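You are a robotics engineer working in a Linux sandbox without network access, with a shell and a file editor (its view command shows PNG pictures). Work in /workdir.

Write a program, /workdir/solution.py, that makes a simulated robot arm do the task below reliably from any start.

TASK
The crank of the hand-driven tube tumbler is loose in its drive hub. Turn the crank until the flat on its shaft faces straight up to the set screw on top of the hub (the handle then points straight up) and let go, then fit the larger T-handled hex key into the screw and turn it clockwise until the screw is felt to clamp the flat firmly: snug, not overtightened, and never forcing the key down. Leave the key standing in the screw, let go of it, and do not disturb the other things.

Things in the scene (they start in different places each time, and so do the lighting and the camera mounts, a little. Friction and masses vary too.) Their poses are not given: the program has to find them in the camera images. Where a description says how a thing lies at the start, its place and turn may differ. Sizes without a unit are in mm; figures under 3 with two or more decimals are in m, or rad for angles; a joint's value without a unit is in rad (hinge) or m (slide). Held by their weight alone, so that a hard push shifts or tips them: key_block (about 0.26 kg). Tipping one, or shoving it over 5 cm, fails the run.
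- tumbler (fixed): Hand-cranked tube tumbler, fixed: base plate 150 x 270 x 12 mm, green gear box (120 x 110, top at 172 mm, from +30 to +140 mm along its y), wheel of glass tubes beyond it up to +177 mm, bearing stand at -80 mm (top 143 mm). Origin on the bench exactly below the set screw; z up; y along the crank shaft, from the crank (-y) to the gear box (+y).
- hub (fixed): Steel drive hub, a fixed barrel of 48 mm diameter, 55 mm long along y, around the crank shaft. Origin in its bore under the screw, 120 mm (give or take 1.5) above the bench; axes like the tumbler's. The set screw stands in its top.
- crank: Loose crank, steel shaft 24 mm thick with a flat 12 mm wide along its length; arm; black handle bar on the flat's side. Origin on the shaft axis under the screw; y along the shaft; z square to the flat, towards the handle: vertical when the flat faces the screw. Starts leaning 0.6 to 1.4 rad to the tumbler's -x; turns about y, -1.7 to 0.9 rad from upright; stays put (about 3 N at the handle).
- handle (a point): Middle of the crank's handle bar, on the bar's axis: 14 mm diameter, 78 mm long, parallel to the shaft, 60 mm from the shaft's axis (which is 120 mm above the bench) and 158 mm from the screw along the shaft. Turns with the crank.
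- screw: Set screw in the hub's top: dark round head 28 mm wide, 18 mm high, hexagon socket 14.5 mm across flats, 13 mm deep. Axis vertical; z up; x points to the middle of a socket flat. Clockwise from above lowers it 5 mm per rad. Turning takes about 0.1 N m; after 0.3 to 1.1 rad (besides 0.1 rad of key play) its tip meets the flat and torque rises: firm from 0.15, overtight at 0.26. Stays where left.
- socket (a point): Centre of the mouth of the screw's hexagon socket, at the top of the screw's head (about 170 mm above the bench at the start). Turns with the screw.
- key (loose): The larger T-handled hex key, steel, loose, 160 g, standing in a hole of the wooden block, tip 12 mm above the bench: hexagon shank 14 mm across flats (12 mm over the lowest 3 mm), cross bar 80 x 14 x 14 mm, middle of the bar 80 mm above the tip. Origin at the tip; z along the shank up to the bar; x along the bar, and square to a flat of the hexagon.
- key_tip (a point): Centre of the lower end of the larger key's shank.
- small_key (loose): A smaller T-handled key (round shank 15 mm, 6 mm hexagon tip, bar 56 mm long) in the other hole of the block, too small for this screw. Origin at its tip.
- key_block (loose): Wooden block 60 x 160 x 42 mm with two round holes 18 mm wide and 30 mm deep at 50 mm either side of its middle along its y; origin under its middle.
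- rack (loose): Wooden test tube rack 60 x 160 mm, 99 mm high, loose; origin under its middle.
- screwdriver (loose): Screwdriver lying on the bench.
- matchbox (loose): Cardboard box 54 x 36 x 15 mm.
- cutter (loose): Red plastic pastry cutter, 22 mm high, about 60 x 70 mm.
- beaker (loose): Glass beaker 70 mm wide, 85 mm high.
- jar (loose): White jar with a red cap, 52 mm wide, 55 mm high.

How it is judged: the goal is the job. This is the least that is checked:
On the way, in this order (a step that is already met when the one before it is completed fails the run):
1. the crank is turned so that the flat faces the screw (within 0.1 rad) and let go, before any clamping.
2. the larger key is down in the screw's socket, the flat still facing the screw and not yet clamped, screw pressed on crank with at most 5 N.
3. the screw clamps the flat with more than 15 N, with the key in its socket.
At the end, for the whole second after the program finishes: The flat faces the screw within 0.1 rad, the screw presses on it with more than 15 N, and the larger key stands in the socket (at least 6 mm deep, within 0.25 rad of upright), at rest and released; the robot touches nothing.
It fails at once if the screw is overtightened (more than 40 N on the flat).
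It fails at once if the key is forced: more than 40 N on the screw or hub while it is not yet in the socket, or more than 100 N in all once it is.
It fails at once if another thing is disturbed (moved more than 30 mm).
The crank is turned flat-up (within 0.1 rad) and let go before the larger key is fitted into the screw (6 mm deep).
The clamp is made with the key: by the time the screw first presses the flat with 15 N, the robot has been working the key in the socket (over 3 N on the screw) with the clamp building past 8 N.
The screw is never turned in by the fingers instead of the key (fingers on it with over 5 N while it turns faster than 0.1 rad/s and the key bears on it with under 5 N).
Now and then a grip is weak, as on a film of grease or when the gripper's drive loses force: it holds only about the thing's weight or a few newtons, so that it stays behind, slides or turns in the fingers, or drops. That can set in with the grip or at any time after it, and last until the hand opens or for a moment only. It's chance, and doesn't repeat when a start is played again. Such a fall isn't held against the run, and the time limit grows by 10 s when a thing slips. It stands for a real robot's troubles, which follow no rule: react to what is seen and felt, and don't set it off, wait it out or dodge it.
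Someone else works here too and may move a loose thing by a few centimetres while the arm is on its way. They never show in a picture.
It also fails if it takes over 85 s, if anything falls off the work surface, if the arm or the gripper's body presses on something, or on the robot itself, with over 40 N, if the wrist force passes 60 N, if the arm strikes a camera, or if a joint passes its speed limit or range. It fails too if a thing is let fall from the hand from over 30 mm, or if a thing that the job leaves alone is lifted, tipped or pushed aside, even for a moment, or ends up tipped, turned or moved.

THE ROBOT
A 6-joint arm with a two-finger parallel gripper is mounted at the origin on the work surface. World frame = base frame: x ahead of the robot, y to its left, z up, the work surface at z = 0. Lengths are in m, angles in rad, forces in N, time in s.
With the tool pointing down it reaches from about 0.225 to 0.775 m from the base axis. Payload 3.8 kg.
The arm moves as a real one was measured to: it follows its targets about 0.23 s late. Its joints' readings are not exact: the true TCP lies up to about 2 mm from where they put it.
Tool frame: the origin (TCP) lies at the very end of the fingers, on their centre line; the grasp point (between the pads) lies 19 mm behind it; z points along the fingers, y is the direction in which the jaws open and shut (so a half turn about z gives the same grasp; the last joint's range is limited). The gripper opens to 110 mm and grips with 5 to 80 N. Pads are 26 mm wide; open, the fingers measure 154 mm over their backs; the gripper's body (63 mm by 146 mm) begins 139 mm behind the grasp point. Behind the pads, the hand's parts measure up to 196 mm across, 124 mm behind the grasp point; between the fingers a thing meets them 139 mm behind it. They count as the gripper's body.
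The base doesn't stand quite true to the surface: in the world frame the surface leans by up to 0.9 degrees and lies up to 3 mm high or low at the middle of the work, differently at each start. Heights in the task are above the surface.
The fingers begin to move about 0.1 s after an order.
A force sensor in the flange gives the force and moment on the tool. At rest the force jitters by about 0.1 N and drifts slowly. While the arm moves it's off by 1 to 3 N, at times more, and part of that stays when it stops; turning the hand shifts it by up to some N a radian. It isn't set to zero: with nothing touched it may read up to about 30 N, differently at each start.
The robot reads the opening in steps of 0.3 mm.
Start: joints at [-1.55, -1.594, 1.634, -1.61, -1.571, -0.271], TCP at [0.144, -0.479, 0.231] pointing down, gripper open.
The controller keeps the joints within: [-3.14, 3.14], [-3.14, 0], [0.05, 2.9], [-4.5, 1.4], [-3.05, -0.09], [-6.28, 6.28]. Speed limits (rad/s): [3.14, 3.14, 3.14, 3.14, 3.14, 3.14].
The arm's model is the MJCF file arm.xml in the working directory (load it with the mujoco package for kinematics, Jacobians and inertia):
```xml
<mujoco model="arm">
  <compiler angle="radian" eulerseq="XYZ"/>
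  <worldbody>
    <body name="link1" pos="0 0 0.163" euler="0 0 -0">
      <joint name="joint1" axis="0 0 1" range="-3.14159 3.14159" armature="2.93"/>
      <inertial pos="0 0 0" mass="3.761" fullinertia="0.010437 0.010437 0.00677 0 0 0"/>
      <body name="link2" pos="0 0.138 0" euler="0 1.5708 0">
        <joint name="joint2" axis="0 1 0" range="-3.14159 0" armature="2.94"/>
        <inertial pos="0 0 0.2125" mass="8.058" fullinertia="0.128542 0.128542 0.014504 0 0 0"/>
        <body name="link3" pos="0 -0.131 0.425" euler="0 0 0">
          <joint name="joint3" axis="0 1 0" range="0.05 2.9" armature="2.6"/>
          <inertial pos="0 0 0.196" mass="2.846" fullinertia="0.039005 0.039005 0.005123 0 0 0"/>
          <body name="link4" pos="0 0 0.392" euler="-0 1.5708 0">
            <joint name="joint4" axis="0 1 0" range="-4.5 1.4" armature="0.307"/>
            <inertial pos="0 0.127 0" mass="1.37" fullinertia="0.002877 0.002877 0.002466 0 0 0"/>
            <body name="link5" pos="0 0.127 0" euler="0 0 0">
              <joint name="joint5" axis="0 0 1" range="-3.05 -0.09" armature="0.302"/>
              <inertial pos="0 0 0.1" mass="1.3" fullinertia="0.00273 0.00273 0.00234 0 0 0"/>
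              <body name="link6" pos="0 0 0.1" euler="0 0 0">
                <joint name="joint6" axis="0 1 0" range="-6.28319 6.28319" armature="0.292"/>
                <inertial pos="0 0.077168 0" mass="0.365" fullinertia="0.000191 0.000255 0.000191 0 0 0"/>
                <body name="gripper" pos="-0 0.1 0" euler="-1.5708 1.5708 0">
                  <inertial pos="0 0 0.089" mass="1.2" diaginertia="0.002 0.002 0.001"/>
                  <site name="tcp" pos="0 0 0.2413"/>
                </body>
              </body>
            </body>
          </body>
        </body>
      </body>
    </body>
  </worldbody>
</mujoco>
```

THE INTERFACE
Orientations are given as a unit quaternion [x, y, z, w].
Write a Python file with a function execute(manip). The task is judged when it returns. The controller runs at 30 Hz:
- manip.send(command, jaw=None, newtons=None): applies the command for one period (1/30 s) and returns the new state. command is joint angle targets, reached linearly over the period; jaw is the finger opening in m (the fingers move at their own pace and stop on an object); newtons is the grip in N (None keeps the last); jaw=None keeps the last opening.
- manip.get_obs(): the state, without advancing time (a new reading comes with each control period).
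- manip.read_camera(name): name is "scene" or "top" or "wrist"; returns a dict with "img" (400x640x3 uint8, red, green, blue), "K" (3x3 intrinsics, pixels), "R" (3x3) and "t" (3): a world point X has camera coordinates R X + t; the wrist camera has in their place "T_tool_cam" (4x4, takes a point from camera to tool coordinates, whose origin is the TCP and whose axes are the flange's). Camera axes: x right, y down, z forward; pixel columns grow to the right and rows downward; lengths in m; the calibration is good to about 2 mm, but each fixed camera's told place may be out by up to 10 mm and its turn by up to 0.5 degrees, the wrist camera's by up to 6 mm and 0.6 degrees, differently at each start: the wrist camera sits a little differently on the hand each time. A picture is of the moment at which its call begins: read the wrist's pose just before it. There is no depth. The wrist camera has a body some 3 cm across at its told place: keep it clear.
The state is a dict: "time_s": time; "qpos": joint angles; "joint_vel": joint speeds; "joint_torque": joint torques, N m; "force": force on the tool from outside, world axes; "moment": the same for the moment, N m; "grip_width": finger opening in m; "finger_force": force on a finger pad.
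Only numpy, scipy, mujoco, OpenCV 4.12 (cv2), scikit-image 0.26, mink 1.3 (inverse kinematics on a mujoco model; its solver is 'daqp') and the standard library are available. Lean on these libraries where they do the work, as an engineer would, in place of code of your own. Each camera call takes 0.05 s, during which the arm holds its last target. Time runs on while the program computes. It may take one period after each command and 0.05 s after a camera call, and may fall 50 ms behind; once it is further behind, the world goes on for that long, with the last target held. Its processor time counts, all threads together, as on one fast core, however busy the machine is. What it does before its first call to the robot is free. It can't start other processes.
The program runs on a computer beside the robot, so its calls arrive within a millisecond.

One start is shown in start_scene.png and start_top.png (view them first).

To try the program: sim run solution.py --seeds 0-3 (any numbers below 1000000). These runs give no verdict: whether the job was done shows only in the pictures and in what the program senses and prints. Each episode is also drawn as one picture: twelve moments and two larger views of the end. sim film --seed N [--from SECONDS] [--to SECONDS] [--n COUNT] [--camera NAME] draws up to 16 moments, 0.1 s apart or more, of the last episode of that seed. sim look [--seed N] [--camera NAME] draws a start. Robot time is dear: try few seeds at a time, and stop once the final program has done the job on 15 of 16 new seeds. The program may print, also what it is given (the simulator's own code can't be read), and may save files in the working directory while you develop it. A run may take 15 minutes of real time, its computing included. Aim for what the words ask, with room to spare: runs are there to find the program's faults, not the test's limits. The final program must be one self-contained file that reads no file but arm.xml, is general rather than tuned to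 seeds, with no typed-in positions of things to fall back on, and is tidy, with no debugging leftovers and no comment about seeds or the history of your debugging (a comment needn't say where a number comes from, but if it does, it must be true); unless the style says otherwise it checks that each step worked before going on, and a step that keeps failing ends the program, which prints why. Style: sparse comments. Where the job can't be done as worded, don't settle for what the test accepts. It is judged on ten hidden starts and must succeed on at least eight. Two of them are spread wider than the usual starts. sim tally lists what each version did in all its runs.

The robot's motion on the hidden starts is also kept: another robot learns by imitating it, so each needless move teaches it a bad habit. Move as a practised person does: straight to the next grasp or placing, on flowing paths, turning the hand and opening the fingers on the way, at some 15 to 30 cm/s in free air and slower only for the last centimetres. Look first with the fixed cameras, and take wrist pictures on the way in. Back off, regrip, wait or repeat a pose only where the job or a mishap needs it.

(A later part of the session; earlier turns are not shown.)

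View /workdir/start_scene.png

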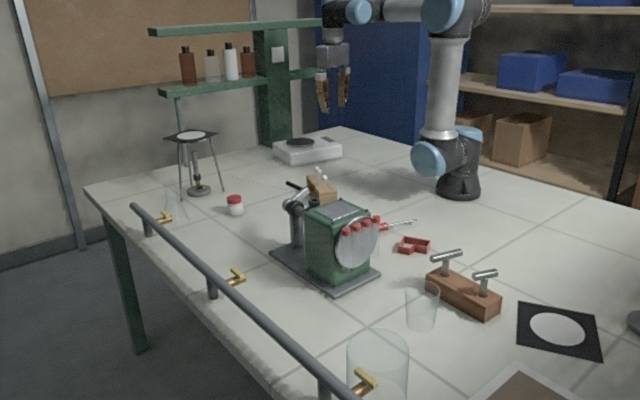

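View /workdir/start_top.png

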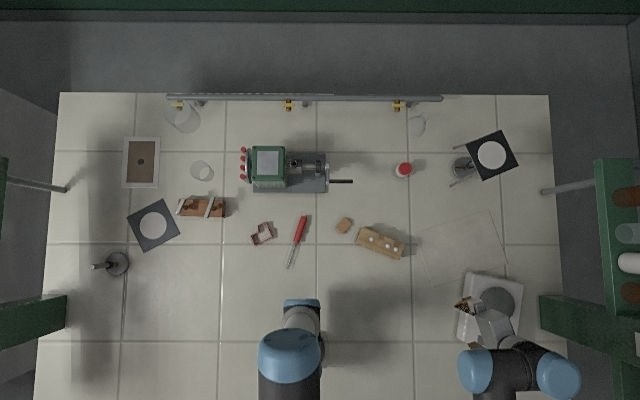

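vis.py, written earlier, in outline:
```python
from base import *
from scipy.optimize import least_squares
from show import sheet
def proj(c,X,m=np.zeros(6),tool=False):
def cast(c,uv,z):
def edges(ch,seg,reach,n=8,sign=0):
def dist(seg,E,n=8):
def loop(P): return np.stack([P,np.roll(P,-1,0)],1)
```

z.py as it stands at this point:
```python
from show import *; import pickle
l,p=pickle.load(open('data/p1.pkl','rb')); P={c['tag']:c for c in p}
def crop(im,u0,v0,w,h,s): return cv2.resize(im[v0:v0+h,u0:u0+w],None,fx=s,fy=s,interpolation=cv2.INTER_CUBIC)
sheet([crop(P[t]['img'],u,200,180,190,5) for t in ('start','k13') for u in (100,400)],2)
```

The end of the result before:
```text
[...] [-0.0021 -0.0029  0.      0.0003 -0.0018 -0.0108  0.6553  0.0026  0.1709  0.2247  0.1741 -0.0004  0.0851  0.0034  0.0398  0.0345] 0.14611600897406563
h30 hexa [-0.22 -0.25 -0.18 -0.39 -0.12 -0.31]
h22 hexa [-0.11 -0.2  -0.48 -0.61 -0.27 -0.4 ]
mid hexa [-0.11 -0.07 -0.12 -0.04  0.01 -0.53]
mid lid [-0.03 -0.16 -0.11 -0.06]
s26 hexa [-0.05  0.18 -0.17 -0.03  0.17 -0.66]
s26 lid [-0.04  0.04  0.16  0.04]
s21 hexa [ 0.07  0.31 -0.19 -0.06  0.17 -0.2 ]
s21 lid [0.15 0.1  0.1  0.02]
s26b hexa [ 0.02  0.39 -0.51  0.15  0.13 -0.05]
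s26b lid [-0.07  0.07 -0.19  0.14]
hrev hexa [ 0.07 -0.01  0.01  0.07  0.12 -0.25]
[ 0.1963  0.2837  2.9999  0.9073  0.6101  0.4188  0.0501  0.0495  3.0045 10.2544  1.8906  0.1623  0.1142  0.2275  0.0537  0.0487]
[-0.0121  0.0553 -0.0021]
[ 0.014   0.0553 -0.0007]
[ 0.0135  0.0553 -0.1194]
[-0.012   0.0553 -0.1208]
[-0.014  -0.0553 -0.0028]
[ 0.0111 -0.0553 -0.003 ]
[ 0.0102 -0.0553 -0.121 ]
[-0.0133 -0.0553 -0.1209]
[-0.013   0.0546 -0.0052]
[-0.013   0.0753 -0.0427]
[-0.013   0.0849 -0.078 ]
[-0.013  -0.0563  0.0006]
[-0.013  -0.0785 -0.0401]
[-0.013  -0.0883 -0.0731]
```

```bash
cd /workdir; cat > fing.py <<'E'
from vis import *
l,p=pickle.load(open('data/p1.pkl','rb'))
C=[pickle.load(open(f'data/s{i}.pkl','rb'))['wrist'] for i in range(12)]+[c for c in p if c['tag'] in('moving','h30','s26b','hrev','k22','k13b')]
def fingers(g):
    h=.0553
    P=np.array([[-.013,h+g[2],-.074],[-.013,h+g[1],-.041],[-.013,h+g[0],0],[-.013,h,0],[.013,h,0],[.013+g[3],h,0],[.013+g[3],h,-.055],[.013+g[3],h,-.1]])
    S=P[[[0,1],[1,2],[3,4],[5,6],[6,7]]]
    return np.concatenate([S,(S*[1,-1,1])[:,::-1]])
n=len(C); x=np.r_[np.zeros(6*n),.001,.0216,.031,0]
for reach in (18,8,4,2,2):
    ob=[]
    for i,c in enumerate(C):
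        im=c['img'].astype('f4'); ch=cv2.GaussianBlur((im[...,0]-im[...,2])/(im.sum(2)+30),(0,0),1)
        seg=proj(c,fingers(x[-4:]),x[6*i:],True)
        ob.append(edges(ch,seg,reach,sign=1)[0] if reach>3 else edges(im[...,2].copy(),seg,reach,sign=-1)[0])
    def r(x): return np.concatenate([np.r_[dist(proj(c,fingers(x[-4:]),x[6*i:],True),ob[i]),x[6*i:6*i+3]/.01,x[6*i+3:6*i+6]/.015] for i,c in enumerate(C)])
    s=least_squares(r,x,loss='soft_l1',f_scale=.4,x_scale='jac',max_nfev=15); x=s.x; print(x[-4:]*1e3,np.median(abs(s.fun)))
print((x[:-4].reshape(-1,6)*1e3).round(1)); print(x[:72].reshape(-1,6).mean(0)*1e3)
print(np.median(s.fun.reshape(n,-1)[:,:80],0).reshape(10,8).round(2))
print((np.sqrt(np.diag(np.linalg.inv(s.jac.T@s.jac)))*.3*1e3)[:6])
E
python fing.py
```

```text
[-0.1421 16.2777 25.0508 -0.7669] 0.4397374882641554
[-1.8024 15.3279 23.7764 -0.2143] 0.2676794959583182
[-4.1819 13.9435 23.7444  0.3153] 0.27867943499175973
[-2.9692 15.7978 24.4138  0.2906] 0.2995399224958042
[-3.3499 17.6476 24.2934  0.1597] 0.28978554460809447
[[-3.8  3.2  2.7  7.2  6.4  2.7]
 [-0.7 -4.5  1.8 -1.1 -2.5  6.9]
 [-4.7  1.7  0.2 -1.6  7.8 -3.9]
 [ 0.7  1.6  4.5  4.2  1.9 -0.6]
 [ 1.6  1.4 -1.3  2.3  4.4  0.7]
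 [ 5.2  0.9 -1.  -4.5  1.3 -0.3]
 [-0.7 -0.2  5.8 -6.7  6.4 10.2]
 [-0.6 -2.2  2.1 -3.5  4.3  6.4]
 [-2.  -2.3  2.5 -6.   7.5 -2.1]
 [-1.2  3.1  3.7  0.1 14.7  0.5]
 [-2.9 -1.8 -1.9  8.4  3.2  2. ]
 [-4.5  2.3 -0.5 -4.7  5.3 -3.8]
 [-0.5 -3.7  1.9  0.9 -3.7  1.6]
 [-2.3 -1.8  2.6  6.5  4.4 -3.4]
 [-0.3 -3.6  1.8  2.1 -6.   2.9]
 [-0.2 -4.8  1.7 -1.8 -6.   8.1]
 [ 0.3 -4.3  1.1 -0.6 -9.8  5. ]
 [-1.5 -3.   1.6  3.7  0.2  3. ]]
[-1.1373  0.2541  1.551  -0.5026  5.0623  1.5557]
[[ 0.18 -0.77 -0.09 -0.29  0.47 -1.4   1.05 -0.27]
 [-0.34  0.33  0.24 -0.62 -0.79 -0.2   0.12 -0.1 ]
 [ 0.09  0.02  0.09  0.11  0.04  0.1   0.06  0.12]
 [-0.24 -0.22  0.02  0.21 -0.46 -0.35 -0.25  0.09]
 [-0.16 -0.05 -0.   -0.12 -0.04  0.03  0.13  0.05]
 [-0.09  1.23 -1.35  0.86 -0.58  0.42 -0.11 -0.05]
 [ 0.28  0.29 -0.01 -0.59  0.11  0.67 -0.39 -0.82]
 [-0.04  0.02  0.13 -0.05 -0.12 -0.18 -0.02  0.09]
 [ 0.15  0.06  0.13  0.08  0.19  0.26  0.11  0.12]
 [-0.11 -0.03 -0.08  0.02 -0.03  0.06  0.07  0.05]]
[0.3805 0.3318 0.3055 1.1679 2.0117 1.3394]
```

```bash
cd /workdir; cat > fing.py <<'E'
from vis import *
l,p=pickle.load(open('data/p1.pkl','rb'))
C=[pickle.load(open(f'data/s{i}.pkl','rb'))['wrist'] for i in range(12)]+[c for c in p if c['tag'] in('moving','h30','s26b','hrev','k22','k13b')]
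def fingers(g):
    h=.0553
    P=np.array([[-.013,h,g[0]],[.013,h,g[0]],[.013+g[1],h,0],[.013+g[1],h,-.055],[.013+g[1],h,-.1]])
    S=P[[[0,1],[2,3],[3,4]]]
    return np.concatenate([S,(S*[1,-1,1])[:,::-1]])
X=[];B=[]
for c in C:
    x=np.zeros(6); F=fingers([0,0]); im=c['img'].astype('f4'); ch=cv2.GaussianBlur((im[...,0]-im[...,2])/(im.sum(2)+30),(0,0),1)
    for reach in (18,8,4,2,2):
        seg=proj(c,F,x,True)
        E=edges(ch,seg,reach,sign=-1 if 0 else 1)[0] if reach>3 else edges(im[...,2].copy(),seg,reach,sign=-1)[0]
        s=least_squares(lambda x:np.r_[dist(proj(c,F,x,True),E),x[:3]/.02,x[3:]/.03],x,loss='soft_l1',f_scale=.3,x_scale='jac'); x=s.x
    X.append(x)
    g=cv2.GaussianBlur(im.mean(2),(0,0),.7); v=330+np.argmin(np.diff(g[330:,260:400].mean(1)))
    Eb=edges(g,np.array([[[200.,v],[470,v]]]),3,n=30,sign=-1)[0]; pf=np.polyfit(Eb[:,0]-327,Eb[:,1],1)
    print((x*1e3).round(1),np.median(abs(s.fun)).round(2),proj(c,np.array([0,0,.06]),x,True).round(1),round(pf[0]*1e3,1),pf[1].round(1))
print(np.mean(X[:12],0)*1e3,np.std(X[:12],0)*1e3)
print((np.sqrt(np.diag(np.linalg.inv(s.jac.T@s.jac)))*.2*1e3)[:6])
print(proj(c,np.array([0,0,.06]),np.array([-2.1,-2.9,2,.3,-1.8,-10.8])/1e3,True))
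E
python fing.py
```

```text
[-4.4  2.2  3.1  5.   6.7  8.1] 0.16 [340.  209.1] -0.0 399.5
[-0.7 -4.7  1.6 -1.8 -3.2  7.3] 0.11 [334.  207.9] -3.0 379.7
[-4.5  0.2 -0.1 -5.3  4.   3.7] 0.11 [340.6 209.3] 7.1 390.3
[ 0.6 -0.1  4.   1.1 -0.   9.9] 0.11 [338.8 206. ] -3.3 384.5
[ 1.9  0.1 -1.8 -0.4 -0.2  8.5] 0.1 [339.2 202.8] 16.7 348.3
[ 5.1  1.3 -1.2 -4.   2.8 -3.7] 0.08 [340.9 198.4] 5.2 341.2
[-1.4  0.2  6.  -5.8 10.5  7.1] 0.12 [341.4 205.3] -15.3 385.4
[ 0.1 -2.5  2.2 -4.3 -4.1  7.5] 0.09 [337.5 207.5] 7.8 380.6
[ -3.6  -4.7   3.3 -12.3  14.1   9.2] 0.16 [337.7 205.8] 14.5 389.6
[ -3.3 -12.8  26.9   2.3  20.2 132.1] 0.32 [334.8 211.3] -4.9 375.1
[-2.9 -3.6 -1.9  4.3  1.1 11.7] 0.11 [333.5 207.9] -1.4 379.5
[  19.6   29.4   -8.     8.7   23.4 -326.8] 0.39 [348.1 183.6] 7.4 386.6
[-1.  -4.1  1.8 -0.4 -0.6  3.7] 0.1 [333.9 207.4] 6.0 379.1
[-2.3 -4.3  2.2  1.   2.3 10.7] 0.11 [333.9 208. ] -8.2 380.3
[  15.1  -25.9   -6.7  -60.8 -109.6  119.9] 0.57 [338.6 224.9] -2.3 379.6
[-0.2 -3.   1.5  2.6 -5.7 -1.6] 0.09 [333.7 208.2] -3.1 379.7
[  0.5  -5.1   0.9  -2.8 -12.2   8.9] 0.2 [334.  209.4] -2.7 379.7
[ -0.1  -6.2   1.2  -4.9 -10.2  17.9] 0.16 [334.1 209.4] -3.0 379.7
[  0.5491   0.4206   2.8421  -1.0484   6.257  -10.4562] [  6.3609   9.5495   8.0559   5.4807   8.612  101.4954]
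[0.384  0.458  0.2274 1.4135 2.1454 1.9145]
[333.8054 209.2927]
```

```bash
cd /workdir; cat > z.py <<'E'
from vis import *
l,p=pickle.load(open('data/p1.pkl','rb')); P={c['tag']:c for c in p}
m=np.array([-2.1,-2.9,1.7,.3,-1.8,-8])/1e3
uv=np.array([(645,862),(1172,910),(1165,990),(640,940)])/5+[265-.5,20-.5]
s=least_squares(lambda x:(proj(P['k13b'],x[:3]+np.array([[-.007,-.04,0],[-.007,.04,0],[.007,.04,0],[.007,-.04,0]])@rz(x[3]).T,m)-uv).ravel(),[.32,-.32,.1,1.35]);print(s.x,s.fun)
s=least_squares(lambda x:(proj(P['k13b'],np.r_[x[:2],.099]+np.array([[-.007,-.04,0],[-.007,.04,0],[.007,.04,0],[.007,-.04,0]])@rz(x[3]).T,m)-uv).ravel(),[.32,-.32,.1,1.35]);print(s.x,s.fun)
S=np.array([.6553,.0026,.119])
s=least_squares(lambda x:proj(P['h22'],S+rz(.174)@[-.06*np.sin(x[0]),-.197,.06*np.cos(x[0])],m)-[235+391*140/600-.5,130+48*140/600-.5],[1.]);print(s.x,s.fun)
E
python z.py
```

```text
[ 0.2375 -0.3178  0.0974  1.2703] [ 0.934  -1.022   0.949  -1.0809 -1.3502  0.7171 -0.5576  1.4081]
[ 0.238  -0.3183  0.1056  1.2698] [ 0.6201 -1.1215  1.2935 -1.0686 -1.0416  0.8392 -0.8925  1.4224]
[0.9514] [-0.2461 -2.7626]
```

```bash
cd /workdir; cat >> z.py <<'E'
c=P['k13b']; print(c['p'],uv,[cast(c,q,.099) for q in uv]); print(proj(c,np.array([.3216,-.3245,.099]),m),proj(c,np.array([.2375,-.3178,.0974]),m))
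E
python z.py
```

```text
[ 0.2375 -0.3178  0.0974  1.2703] [ 0.934  -1.022   0.949  -1.0809 -1.3502  0.7171 -0.5576  1.4081]
[ 0.238  -0.3183  0.1056  1.2698] [ 0.6201 -1.1215  1.2935 -1.0686 -1.0416  0.8392 -0.8925  1.4224]
[0.9514] [-0.2461 -2.7626]
[ 0.3216 -0.3245  0.13  ] [[393.5 191.9]
 [498.9 201.5]
 [497.5 217.5]
 [392.5 207.5]] [array([ 0.2784, -0.3335,  0.099 ]), array([ 0.2021, -0.3092,  0.099 ]), array([ 0.2045, -0.2968,  0.099 ]), array([ 0.2812, -0.3218,  0.099 ])]
[334.8612 219.1789] [445.7909 204.7207]
```

```bash
cd /workdir; sed -i 's/265-.5,20-.5/145-.5,20-.5/' z.py; python z.py | head -3
```

```text
[ 0.3262 -0.3361  0.0955  1.2669] [ 0.2359 -1.0954  0.2984 -0.8774 -0.6442  0.7884  0.1013  1.2069]
[ 0.326  -0.337   0.1     1.2668] [-0.492  -1.266   1.0575 -0.9006  0.0721  1.0107 -0.6353  1.2888]
[0.9514] [-0.2461 -2.7626]
```

```bash
cd /workdir; cat > p2.py <<'E'
def execute(manip):
    a=Arm(manip); marks=[]
    def mark(s): marks.append((s,len(a.log)))
    S=np.array([.6553,.0026,.169]); ty=.174; y=np.pi/2+ty; Kp=np.array([.326,-.3366]); ky=1.267
    def H(t,dz=0): return S+rz(ty)@[-.06*np.sin(t),-.162,.06*np.cos(t)-.05-.017+dz]
    try:
        a.jaw=.06; a.go([*H(.95,.09),y],1.9,0); a.snap("pre"); a.go([*H(.95),y],.9); a.snap("at")
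        mark("close"); a.jaw=0; a.newtons=10; a.wait(.6); a.snap("held"); mark("turn")
        for u in np.linspace(0,1,45):
            a.goal[:3]=H(.95*(1-u*u*(3-2*u))); a.step()
        a.wait(.5); a.snap("up"); a.jaw=.06; a.wait(.4); mark("leave"); a.go(H(0,.08),.7,0); a.jaw=.11; a.snap("left")
        a.go([*Kp,.17,ky],1.7,0); a.snap("k1"); a.go([*Kp,.069,ky],1); a.snap("k2"); mark("grip"); a.jaw=.06;a.newtons=50; a.wait(.8); a.snap("k3"); mark("lift")
        a.go([*Kp,.13],1); a.snap("k4"); mark("carry"); a.go([*Kp,.27],.9,0); a.snap("k5")
        hy=.225+np.pi/2
        a.go([*S[:2],.255,hy],1.9); a.snap("s1"); a.go([*S[:2],.232,hy],.6); a.snap("s2")
        f0=np.mean([e['force'] for e in a.log[-6:]],0); mark("insert")
        while a.goal[2]>.217 and a.obs['force'][2]-f0[2]<5: a.goal[2]-=.005*DT; a.step()
        a.wait(.8); a.snap("s3"); mark("tighten")
        m0=np.mean([e['moment'] for e in a.log[-6:]],0)
        for i in range(240):
            f=a.obs['force']-f0
            a.goal[3]-=.2*DT; a.goal[2]+=np.clip((f[2]-4)*.0004,-.003,.003)*DT-.001*DT; a.goal[:2]+=f[:2]*.0002*DT; a.step()
            if a.obs['moment'][2]-m0[2]>.17: break
        mark("stop"); a.wait(1); a.snap("s4"); a.jaw=.11; a.wait(.6); mark("end"); a.go([*S[:2],.3],1); a.snap("s5")
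    finally: pickle.dump((a.log,a.pics,marks),open("data/p2.pkl","wb"))
E
cat base.py p2.py > probe.py; sim run probe.py --seeds 1
cat > z.py <<'E'
from vis import *
l,p,m=pickle.load(open('data/p2.pkl','rb')); sheet([cv2.resize(c['img'][150:300,235:435],None,fx=2.5,fy=2.5,interpolation=cv2.INTER_CUBIC) for c in p],4)
for (n,i),(_,j) in zip(m,m[1:]):
    if n in('leave','carry'): continue
    print(n)
    for e in l[i:j:4]: print(round(e['time_s'],2),e['cmd'][2:4],((e['p']-e['cmd'][:3])*1e3).round(2),e['force'].round(1),e['moment'].round(3),round(e['grip_width'],4),round(e['finger_force'],1))
E
python z.py
```

View /workdir/m.png

```text
seed 1: ran (32.75 s)
  peaks (forces smoothed over 0.04 s; joint_speed as a share of its limit): {'wrist_N': 14.86, 'joint_speed': 0.39}
seed 1 drawn, picture: /workdir/pics/film_14_1.png
1 run
close
3.33 [0.1369 1.7448] [0.   0.   0.21] [ 0.8 -7.7 -3.4] [-0.092 -0.007 -0.028] 0.06 0.0
3.47 [0.1369 1.7448] [0.   0.   0.07] [ 0.9 -7.7 -3.1] [-0.088 -0.002 -0.025] 0.0459 0.0
3.6 [0.1369 1.7448] [0.03 0.01 0.03] [ 1.2 -7.5 -3.5] [-0.078 -0.079 -0.072] 0.0117 10.0
3.73 [0.1369 1.7448] [0.03 0.01 0.02] [ 1.  -7.6 -3.1] [-0.076 -0.068 -0.079] 0.0117 10.0
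3.87 [0.1369 1.7448] [0.03 0.01 0.02] [ 1.2 -7.4 -3.3] [-0.076 -0.074 -0.079] 0.0117 10.0
turn
3.98 [0.1369 1.7448] [0.03 0.01 0.03] [ 1.2 -7.3 -3.1] [-0.068 -0.068 -0.081] 0.0117 10.0
4.12 [0.138  1.7448] [-0.73 -0.12 -1.03] [ 1.1 -7.5 -3.4] [-0.102 -0.032 -0.077] 0.0117 10.0
4.25 [0.1408 1.7448] [-2.84 -0.44 -3.58] [-0.8 -8.7 -7.3] [-0.346  0.496 -0.074] 0.0117 10.0
4.38 [0.1448 1.7448] [-5.19 -0.87 -5.81] [-2.9 -8.  -6.5] [-0.365  1.098 -0.058] 0.0117 10.0
4.52 [0.1492 1.7448] [-7.58 -1.3  -7.13] [-4.  -8.7 -5.9] [-0.365  1.767 -0.074] 0.0117 10.0
4.65 [0.1535 1.7448] [-9.77 -1.75 -7.29] [-7.9 -9.2 -1.2] [-0.276  3.061 -0.058] 0.0117 10.0
4.78 [0.157  1.7448] [-11.36  -2.12  -6.33] [-11.   -8.2   2.6] [-0.163  3.96  -0.068] 0.0121 10.0
4.92 [0.1596 1.7448] [-11.94  -2.31  -4.7 ] [-9.9 -8.   2.8] [-0.16   3.419 -0.049] 0.0117 10.0
5.05 [0.1611 1.7448] [-11.52  -2.23  -3.24] [-7.8 -8.2  1.8] [-0.235  2.643 -0.05 ] 0.0117 10.0
5.18 [0.1618 1.7448] [-10.17  -1.98  -1.83] [-5.7 -8.1  1.4] [-0.244  2.191 -0.049] 0.0117 10.0
5.32 [0.162  1.7448] [-7.88 -1.57 -0.79] [-5.4 -8.1  0.1] [-0.224  1.991 -0.053] 0.0117 10.0
5.45 [0.162  1.7448] [-4.65 -0.98 -0.22] [-4.4 -9.  -0.6] [-0.289  1.737 -0.054] 0.0117 10.0
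5.58 [0.162  1.7448] [-2.02 -0.5  -0.02] [-4.2 -8.4 -0.3] [-0.293  1.697 -0.06 ] 0.0117 10.0
5.72 [0.162  1.7448] [-0.96 -0.32  0.09] [-4.7 -8.3 -1.1] [-0.276  1.7   -0.053] 0.0117 10.0
5.85 [0.162  1.7448] [-0.62 -0.27  0.07] [-4.5 -8.8 -0.6] [-0.353  1.673 -0.052] 0.0117 10.0
6.03 [0.162  1.7448] [-0.5  -0.25  0.08] [-4.8 -8.9 -0.5] [-0.361  1.693 -0.047] 0.0117 10.0
6.17 [0.162  1.7448] [-0.07 -0.08  0.1 ] [ 0.1 -8.2 -3.4] [-0.086 -0.021 -0.011] 0.0261 0.0
6.3 [0.162  1.7448] [-0.   -0.01  0.01] [-0.  -8.  -3.5] [-0.102  0.007 -0.016] 0.0573 0.0
grip
10.38 [0.069 1.267] [-0.    0.    0.19] [ 0.  -8.6 -3.2] [-0.089  0.026 -0.075] 0.1099 0.0
10.52 [0.069 1.267] [-0.   -0.    0.06] [ 0.  -8.5 -2.9] [-0.085  0.024 -0.08 ] 0.0958 0.0
10.65 [0.069 1.267] [ 0.   -0.02  0.04] [-0.1 -8.3 -2.5] [-0.06   0.073 -0.079] 0.0771 50.0
10.78 [0.069 1.267] [ 0.   -0.02  0.04] [-0.1 -8.1 -2.7] [-0.059  0.088 -0.084] 0.0771 50.0
10.92 [0.069 1.267] [-0.   -0.02  0.03] [-0.1 -8.3 -2.7] [-0.047  0.095 -0.074] 0.0771 50.0
11.05 [0.069 1.267] [-0.   -0.03  0.04] [-0.1 -8.2 -2.6] [-0.047  0.087 -0.078] 0.0771 50.0
lift
11.23 [0.069 1.267] [ 0.   -0.03  0.02] [-0.1 -8.5 -2.5] [-0.048  0.098 -0.079] 0.0771 50.0
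11.37 [0.0712 1.267 ] [-0.    0.01 -2.09] [ 0.5 -8.5 -4.2] [-0.123 -0.048 -0.085] 0.0771 50.0
11.5 [0.079 1.267] [-0.09  0.18 -8.68] [-0.1 -8.7 -5.5] [-0.088  0.035 -0.074] 0.0771 50.0
11.63 [0.092 1.267] [ -0.1    0.18 -16.67] [-1.2 -8.6 -5.9] [-0.093  0.043 -0.068] 0.0771 50.0
11.77 [0.107 1.267] [ -0.05   0.09 -22.02] [-0.3 -8.2 -5.6] [-0.101  0.044 -0.066] 0.0771 50.0
11.9 [0.1201 1.267 ] [  0.02  -0.05 -22.09] [-0.7 -7.8 -4.2] [-0.101  0.043 -0.076] 0.0771 50.0
12.03 [0.1278 1.267 ] [  0.07  -0.14 -16.74] [ 0.3 -8.9 -4.8] [-0.099  0.038 -0.072] 0.0771 50.0
12.17 [0.13  1.267] [ 0.07 -0.14 -8.75] [-0.3 -7.8 -5.7] [-0.097  0.048 -0.074] 0.0771 50.0
12.3 [0.13  1.267] [ 0.03 -0.05 -3.27] [-0.2 -8.2 -4.1] [-0.09   0.032 -0.069] 0.0771 50.0
12.43 [0.13  1.267] [-0.02  0.03 -1.16] [-0.8 -8.9 -4.7] [-0.086  0.037 -0.065] 0.0771 50.0
12.57 [0.13  1.267] [-0.04  0.08 -0.46] [-0.5 -8.2 -4.5] [-0.085  0.035 -0.07 ] 0.0771 50.0
insert
17.03 [0.2318 1.7958] [-0.08  0.02  0.09] [ 1.  -8.2 -4.8] [-0.093 -0.002 -0.014] 0.0771 50.0
17.17 [0.2312 1.7958] [-0.07  0.01  0.58] [ 0.7 -7.9 -4.7] [-0.085 -0.001 -0.023] 0.0771 50.0
17.3 [0.2305 1.7958] [-0.08  0.01  0.79] [ 0.6 -7.7 -4.8] [-0.085  0.001 -0.022] 0.0771 50.0
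17.43 [0.2298 1.7958] [-0.08  0.01  0.87] [ 0.9 -7.8 -4.9] [-0.099 -0.004 -0.015] 0.0771 50.0
17.57 [0.2292 1.7958] [-0.08  0.01  0.89] [ 0.9 -7.7 -4.8] [-0.091  0.004 -0.019] 0.0771 50.0
17.7 [0.2285 1.7958] [-0.08  0.01  0.9 ] [ 1.1 -7.3 -5.3] [-0.103 -0.003 -0.024] 0.0771 50.0
17.83 [0.2278 1.7958] [-0.08  0.02  0.9 ] [ 1.  -7.  -4.7] [-0.089 -0.001 -0.029] 0.0771 50.0
17.97 [0.2272 1.7958] [-0.08  0.01  0.91] [ 1.1 -7.3 -4.8] [-0.093 -0.001 -0.023] 0.0771 50.0
18.1 [0.2265 1.7958] [-0.08  0.01  0.91] [ 1.3 -7.6 -4.8] [-0.098  0.002 -0.026] 0.0771 50.0
18.23 [0.2258 1.7958] [-0.08  0.01  0.9 ] [ 0.9 -8.2 -4.5] [-0.09  -0.005 -0.02 ] 0.0771 50.0
18.37 [0.2252 1.7958] [-0.08  0.01  0.9 ] [ 1.2 -8.2 -4.4] [-0.093 -0.003 -0.02 ] 0.0771 50.0
18.5 [0.2245 1.7958] [-0.08  0.01  0.9 ] [ 0.5 -8.  -4.4] [-0.088  0.002 -0.022] 0.0771 50.0
18.63 [0.2238 1.7958] [-0.08  0.01  0.9 ] [ 1.2 -7.8 -4.9] [-0.099  0.    -0.019] 0.0771 50.0
18.77 [0.2232 1.7958] [-0.08  0.01  0.91] [ 1.3 -7.7 -4.3] [-0.095  0.014 -0.031] 0.0771 50.0
18.9 [0.2225 1.7958] [-0.04  0.03  1.03] [ 1.3 -8.3 -4.6] [-0.007 -0.03  -0.028] 0.0771 50.0
19.03 [0.2218 1.7958] [-0.08  0.05  0.91] [ 1.  -8.5 -4.7] [-0.012 -0.027 -0.034] 0.0771 50.0
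19.17 [0.2212 1.7958] [-0.07  0.06  0.91] [ 1.  -8.6 -4.7] [-0.008 -0.032 -0.026] 0.0771 50.0
19.3 [0.2205 1.7958] [-0.07  0.06  0.91] [ 1.4 -8.1 -5.1] [-0.008 -0.03  -0.026] 0.0771 50.0
19.43 [0.2198 1.7958] [-0.01  0.03  1.15] [ 0.8 -8.  -0.9] [-0.018  0.3   -0.037] 0.0771 50.0
19.57 [0.2197 1.7958] [ 0.07 -0.01  1.1 ] [-0.2 -8.1  3.2] [-0.024  0.661 -0.036] 0.0771 50.0
19.7 [0.2197 1.7958] [ 0.13 -0.02  0.99] [-0.6 -8.2  5.1] [-0.001  0.761 -0.038] 0.0771 50.0
19.83 [0.2197 1.7958] [ 0.15 -0.02  0.95] [-0.8 -8.   5.2] [-0.013  0.82  -0.04 ] 0.0771 50.0
19.97 [0.2197 1.7958] [ 0.15 -0.02  0.94] [-0.8 -7.8  5.6] [-0.004  0.844 -0.043] 0.0771 50.0
20.1 [0.2197 1.7958] [ 0.16 -0.02  0.94] [-0.9 -8.1  5.4] [-0.008  0.844 -0.039] 0.0771 50.0
20.23 [0.2197 1.7958] [ 0.16 -0.02  0.93] [-0.9 -7.9  5.5] [-0.011  0.85  -0.048] 0.0771 50.0
tighten
20.35 [0.2197 1.7891] [ 0.17 -0.03  0.87] [-0.8 -8.2  5.7] [-0.005  0.853 -0.043] 0.0771 50.0
20.48 [0.2199 1.7625] [ 0.23 -0.01  0.68] [ 0.3 -7.9  3.7] [ 0.104  0.364 -0.029] 0.0771 50.0
20.62 [0.2201 1.7358] [0.36 0.04 0.6 ] [ 0.9 -8.2  3.4] [ 0.121 -0.053 -0.019] 0.0771 50.0
20.75 [0.2202 1.7091] [0.37 0.05 0.56] [ 1.2 -7.7  2.6] [ 0.14  -0.273 -0.011] 0.0771 50.0
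20.88 [0.2202 1.6825] [0.35 0.06 0.55] [ 1.3 -8.   1.1] [ 0.122 -0.368 -0.018] 0.0771 50.0
21.02 [0.2202 1.6558] [0.33 0.06 0.59] [ 2.1 -7.5  1.6] [ 0.128 -0.363 -0.034] 0.0771 50.0
21.15 [0.2202 1.6291] [0.3  0.05 0.6 ] [ 1.9 -7.7  0.3] [ 0.125 -0.327 -0.03 ] 0.0771 50.0
21.28 [0.2201 1.6025] [0.29 0.05 0.64] [ 1.7 -7.   1. ] [ 0.129 -0.293 -0.019] 0.0771 50.0
21.42 [0.2201 1.5758] [0.3  0.04 0.62] [ 1.4 -7.2  2. ] [ 0.139 -0.266 -0.03 ] 0.0771 50.0
21.55 [0.2201 1.5491] [0.3  0.04 0.6 ] [ 1.3 -6.9  1.9] [ 0.137 -0.244 -0.042] 0.0771 50.0
21.68 [0.2201 1.5225] [0.3  0.03 0.6 ] [ 1.3 -7.6  2.1] [ 0.127 -0.246 -0.033] 0.0771 50.0
21.82 [0.2201 1.4958] [0.31 0.03 0.58] [ 1.5 -7.1  2. ] [ 0.13  -0.246 -0.04 ] 0.0771 50.0
21.95 [0.2202 1.4691] [0.31 0.03 0.57] [ 0.8 -7.8  0.9] [ 0.104 -0.247 -0.038] 0.0771 50.0
22.08 [0.2201 1.4425] [0.32 0.04 0.61] [ 1.4 -7.6  1.3] [ 0.107 -0.265 -0.045] 0.0771 50.0
22.22 [0.2201 1.4158] [0.32 0.03 0.62] [ 1.  -7.7  1.7] [ 0.105 -0.242 -0.04 ] 0.0771 50.0
22.35 [0.2201 1.3891] [0.31 0.03 0.59] [ 0.5 -7.9  2.2] [ 0.11  -0.213 -0.046] 0.0771 50.0
22.48 [0.2201 1.3625] [0.31 0.04 0.58] [ 0.8 -8.   1.8] [ 0.098 -0.2   -0.051] 0.0771 50.0
22.62 [0.2202 1.3358] [0.32 0.03 0.58] [ 0.4 -7.5  2. ] [ 0.094 -0.194 -0.041] 0.0771 50.0
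22.75 [0.2202 1.3091] [0.32 0.03 0.57] [ 0.9 -7.9  1.4] [ 0.084 -0.182 -0.058] 0.0771 50.0
22.88 [0.2202 1.2825] [0.31 0.03 0.57] [ 0.6 -7.2  1.8] [ 0.082 -0.185 -0.057] 0.0771 50.0
23.02 [0.2202 1.2558] [0.3  0.01 0.54] [ 0.1 -7.1  1.6] [ 0.084 -0.163 -0.048] 0.0771 50.0
23.15 [0.2202 1.2291] [0.32 0.   0.57] [-0.1 -7.9  1.3] [ 0.069 -0.167 -0.061] 0.0771 50.0
23.28 [0.2202 1.2025] [0.32 0.01 0.58] [-0.1 -7.5  1.9] [ 0.057 -0.175 -0.063] 0.0771 50.0
23.42 [0.2202 1.1758] [0.33 0.01 0.57] [ 0.2 -7.8  1.4] [ 0.043 -0.18  -0.067] 0.0771 50.0
23.55 [0.2202 1.1491] [0.33 0.   0.58] [-0.  -7.6  1.4] [ 0.029 -0.186 -0.063] 0.0771 50.0
23.68 [0.2202 1.1225] [ 0.35 -0.    0.58] [ 0.2 -7.7  0.9] [ 0.007 -0.199 -0.078] 0.0771 50.0
23.82 [0.2202 1.0958] [ 0.35 -0.01  0.6 ] [ 0.2 -8.8  1.6] [-0.    -0.222 -0.079] 0.0771 50.0
23.95 [0.2202 1.0691] [ 0.35 -0.    0.61] [ 0.1 -7.3  1.2] [-0.02  -0.226 -0.079] 0.0771 50.0
24.08 [0.2201 1.0425] [ 0.37 -0.03  0.62] [-0.5 -8.6  0.8] [-0.042 -0.22  -0.082] 0.0771 50.0
24.22 [0.2201 1.0158] [ 0.39 -0.04  0.61] [-0.6 -7.7  1.7] [-0.059 -0.249 -0.076] 0.0771 50.0
24.35 [0.2202 0.9891] [ 0.4  -0.04  0.59] [-0.5 -9.1  1.8] [-0.08  -0.263 -0.075] 0.0771 50.0
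24.48 [0.2202 0.9625] [ 0.4  -0.05  0.61] [ 0.2 -8.   1.1] [-0.114 -0.276 -0.079] 0.0771 50.0
24.62 [0.2201 0.9358] [ 0.39 -0.07  0.63] [-0.3 -8.2  1.1] [-0.136 -0.295 -0.081] 0.0771 50.0
24.75 [0.2201 0.9091] [ 0.4  -0.09  0.64] [ 0.  -7.8  0.9] [-0.156 -0.301 -0.091] 0.0771 50.0
24.88 [0.2201 0.8825] [ 0.4  -0.08  0.65] [-0.3 -8.8  2. ] [-0.152 -0.284 -0.094] 0.0771 50.0
25.02 [0.2201 0.8558] [ 0.41 -0.09  0.65] [-0.2 -8.7  1.8] [-0.173 -0.275 -0.091] 0.0771 50.0
25.15 [0.2201 0.8291] [ 0.41 -0.1   0.64] [-0.3 -8.2  2.2] [-0.187 -0.27  -0.09 ] 0.0771 50.0
25.28 [0.2202 0.8025] [ 0.42 -0.1   0.61] [-0.3 -8.1  2.2] [-0.182 -0.249 -0.092] 0.0771 50.0
25.42 [0.2202 0.7758] [ 0.42 -0.1   0.61] [-1.5 -8.3  2.1] [-0.174 -0.224 -0.099] 0.0771 50.0
25.55 [0.2202 0.7491] [ 0.42 -0.09  0.62] [-0.8 -8.8  0.7] [-0.201 -0.206 -0.102] 0.0771 50.0
25.68 [0.2202 0.7225] [ 0.42 -0.1   0.64] [-0.6 -8.2  1.6] [-0.188 -0.19  -0.095] 0.0771 50.0
25.82 [0.2202 0.6958] [ 0.42 -0.1   0.65] [-1.6 -7.9  1.8] [-0.206 -0.228 -0.093] 0.0771 50.0
25.95 [0.2202 0.6691] [ 0.44 -0.13  0.65] [-0.6 -7.9  2.2] [-0.234 -0.261 -0.093] 0.0771 50.0
26.08 [0.2202 0.6425] [ 0.44 -0.12  0.63] [-0.6 -8.8  1.6] [-0.249 -0.294 -0.111] 0.0771 50.0
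26.22 [0.2202 0.6158] [ 0.45 -0.12  0.65] [-0.8 -7.8  1.2] [-0.245 -0.302 -0.089] 0.0771 50.0
26.35 [0.2202 0.5891] [ 0.45 -0.12  0.66] [-0.7 -8.6  1.2] [-0.243 -0.326 -0.094] 0.0771 50.0
26.48 [0.2202 0.5625] [ 0.46 -0.11  0.67] [-1.2 -8.1  1.1] [-0.232 -0.331 -0.102] 0.0771 50.0
26.62 [0.2201 0.5358] [ 0.47 -0.11  0.67] [-1.  -8.   1.2] [-0.221 -0.353 -0.096] 0.0771 50.0
26.75 [0.2201 0.5091] [ 0.48 -0.12  0.65] [-1.8 -8.6  1.6] [-0.238 -0.373 -0.109] 0.0771 50.0
26.88 [0.2202 0.4825] [ 0.5  -0.14  0.64] [-1.2 -8.1  1.4] [-0.284 -0.41  -0.096] 0.0771 50.0
27.02 [0.2202 0.4558] [ 0.51 -0.17  0.65] [-1.2 -7.9  1.5] [-0.331 -0.443 -0.1  ] 0.0771 50.0
27.15 [0.2202 0.4291] [ 0.51 -0.18  0.64] [-1.1 -9.3  1.2] [-0.38  -0.479 -0.115] 0.0771 50.0
27.28 [0.2201 0.4025] [ 0.52 -0.2   0.66] [-1.6 -8.6  0.9] [-0.42  -0.494 -0.103] 0.0771 50.0
27.42 [0.2201 0.3758] [ 0.53 -0.22  0.67] [-1.1 -8.1  1.4] [-0.44  -0.515 -0.1  ] 0.0771 50.0
27.55 [0.2201 0.3491] [ 0.53 -0.23  0.69] [-1.1 -8.8  1.4] [-0.476 -0.529 -0.11 ] 0.0771 50.0
27.68 [0.2201 0.3225] [ 0.54 -0.24  0.69] [-1.3 -8.8  2.2] [-0.488 -0.549 -0.111] 0.0771 50.0
27.82 [0.2201 0.2958] [ 0.55 -0.25  0.67] [-1.5 -8.3  2. ] [-0.512 -0.551 -0.107] 0.0771 50.0
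27.95 [0.2201 0.2691] [ 0.55 -0.28  0.67] [-1.5 -8.3  1. ] [-0.524 -0.547 -0.105] 0.0771 50.0
28.08 [0.2201 0.2425] [ 0.54 -0.28  0.69] [-0.7 -8.4  1.5] [-0.541 -0.556 -0.117] 0.0771 50.0
28.22 [0.2201 0.2158] [ 0.54 -0.29  0.68] [-0.9 -7.7  1.1] [-0.549 -0.545 -0.109] 0.0771 50.0
stop
28.35 [0.2201 0.1958] [ 0.53 -0.29  0.69] [-0.7 -8.6  1.5] [-0.549 -0.552 -0.117] 0.0771 50.0
28.48 [0.2201 0.1958] [ 0.49 -0.3   0.69] [-1.4 -8.6  1.9] [-0.552 -0.541 -0.122] 0.0771 50.0
28.62 [0.2201 0.1958] [ 0.47 -0.3   0.69] [-1.5 -8.2  1.4] [-0.542 -0.525 -0.115] 0.0771 50.0
28.75 [0.2201 0.1958] [ 0.46 -0.3   0.69] [-1.4 -8.3  1.3] [-0.534 -0.519 -0.114] 0.0771 50.0
28.88 [0.2201 0.1958] [ 0.45 -0.3   0.69] [-1.5 -8.3  1.2] [-0.542 -0.532 -0.111] 0.0771 50.0
29.02 [0.2201 0.1958] [ 0.46 -0.3   0.69] [-1.3 -8.2  1.1] [-0.547 -0.531 -0.116] 0.0771 50.0
29.15 [0.2201 0.1958] [ 0.46 -0.3   0.69] [-1.2 -7.9  0.9] [-0.547 -0.529 -0.113] 0.0771 50.0
29.28 [0.2201 0.1958] [ 0.45 -0.3   0.68] [-1.2 -7.9  1. ] [-0.541 -0.522 -0.105] 0.0771 50.0
29.47 [0.2201 0.1958] [ 0.46 -0.3   0.7 ] [-1.4 -8.1  1. ] [-0.542 -0.524 -0.109] 0.0771 50.0
29.6 [0.2201 0.1958] [-0.   -0.02  0.04] [-2.7 -6.8 -3.3] [-0.03   0.062 -0.113] 0.1052 0.0
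29.73 [0.2201 0.1958] [ 0.  0. -0.] [-2.9 -6.7 -3.5] [-0.032  0.064 -0.112] 0.1099 0.0
29.87 [0.2201 0.1958] [-0. -0. -0.] [-2.9 -6.9 -3.3] [-0.028  0.065 -0.117] 0.1099 0.0
```

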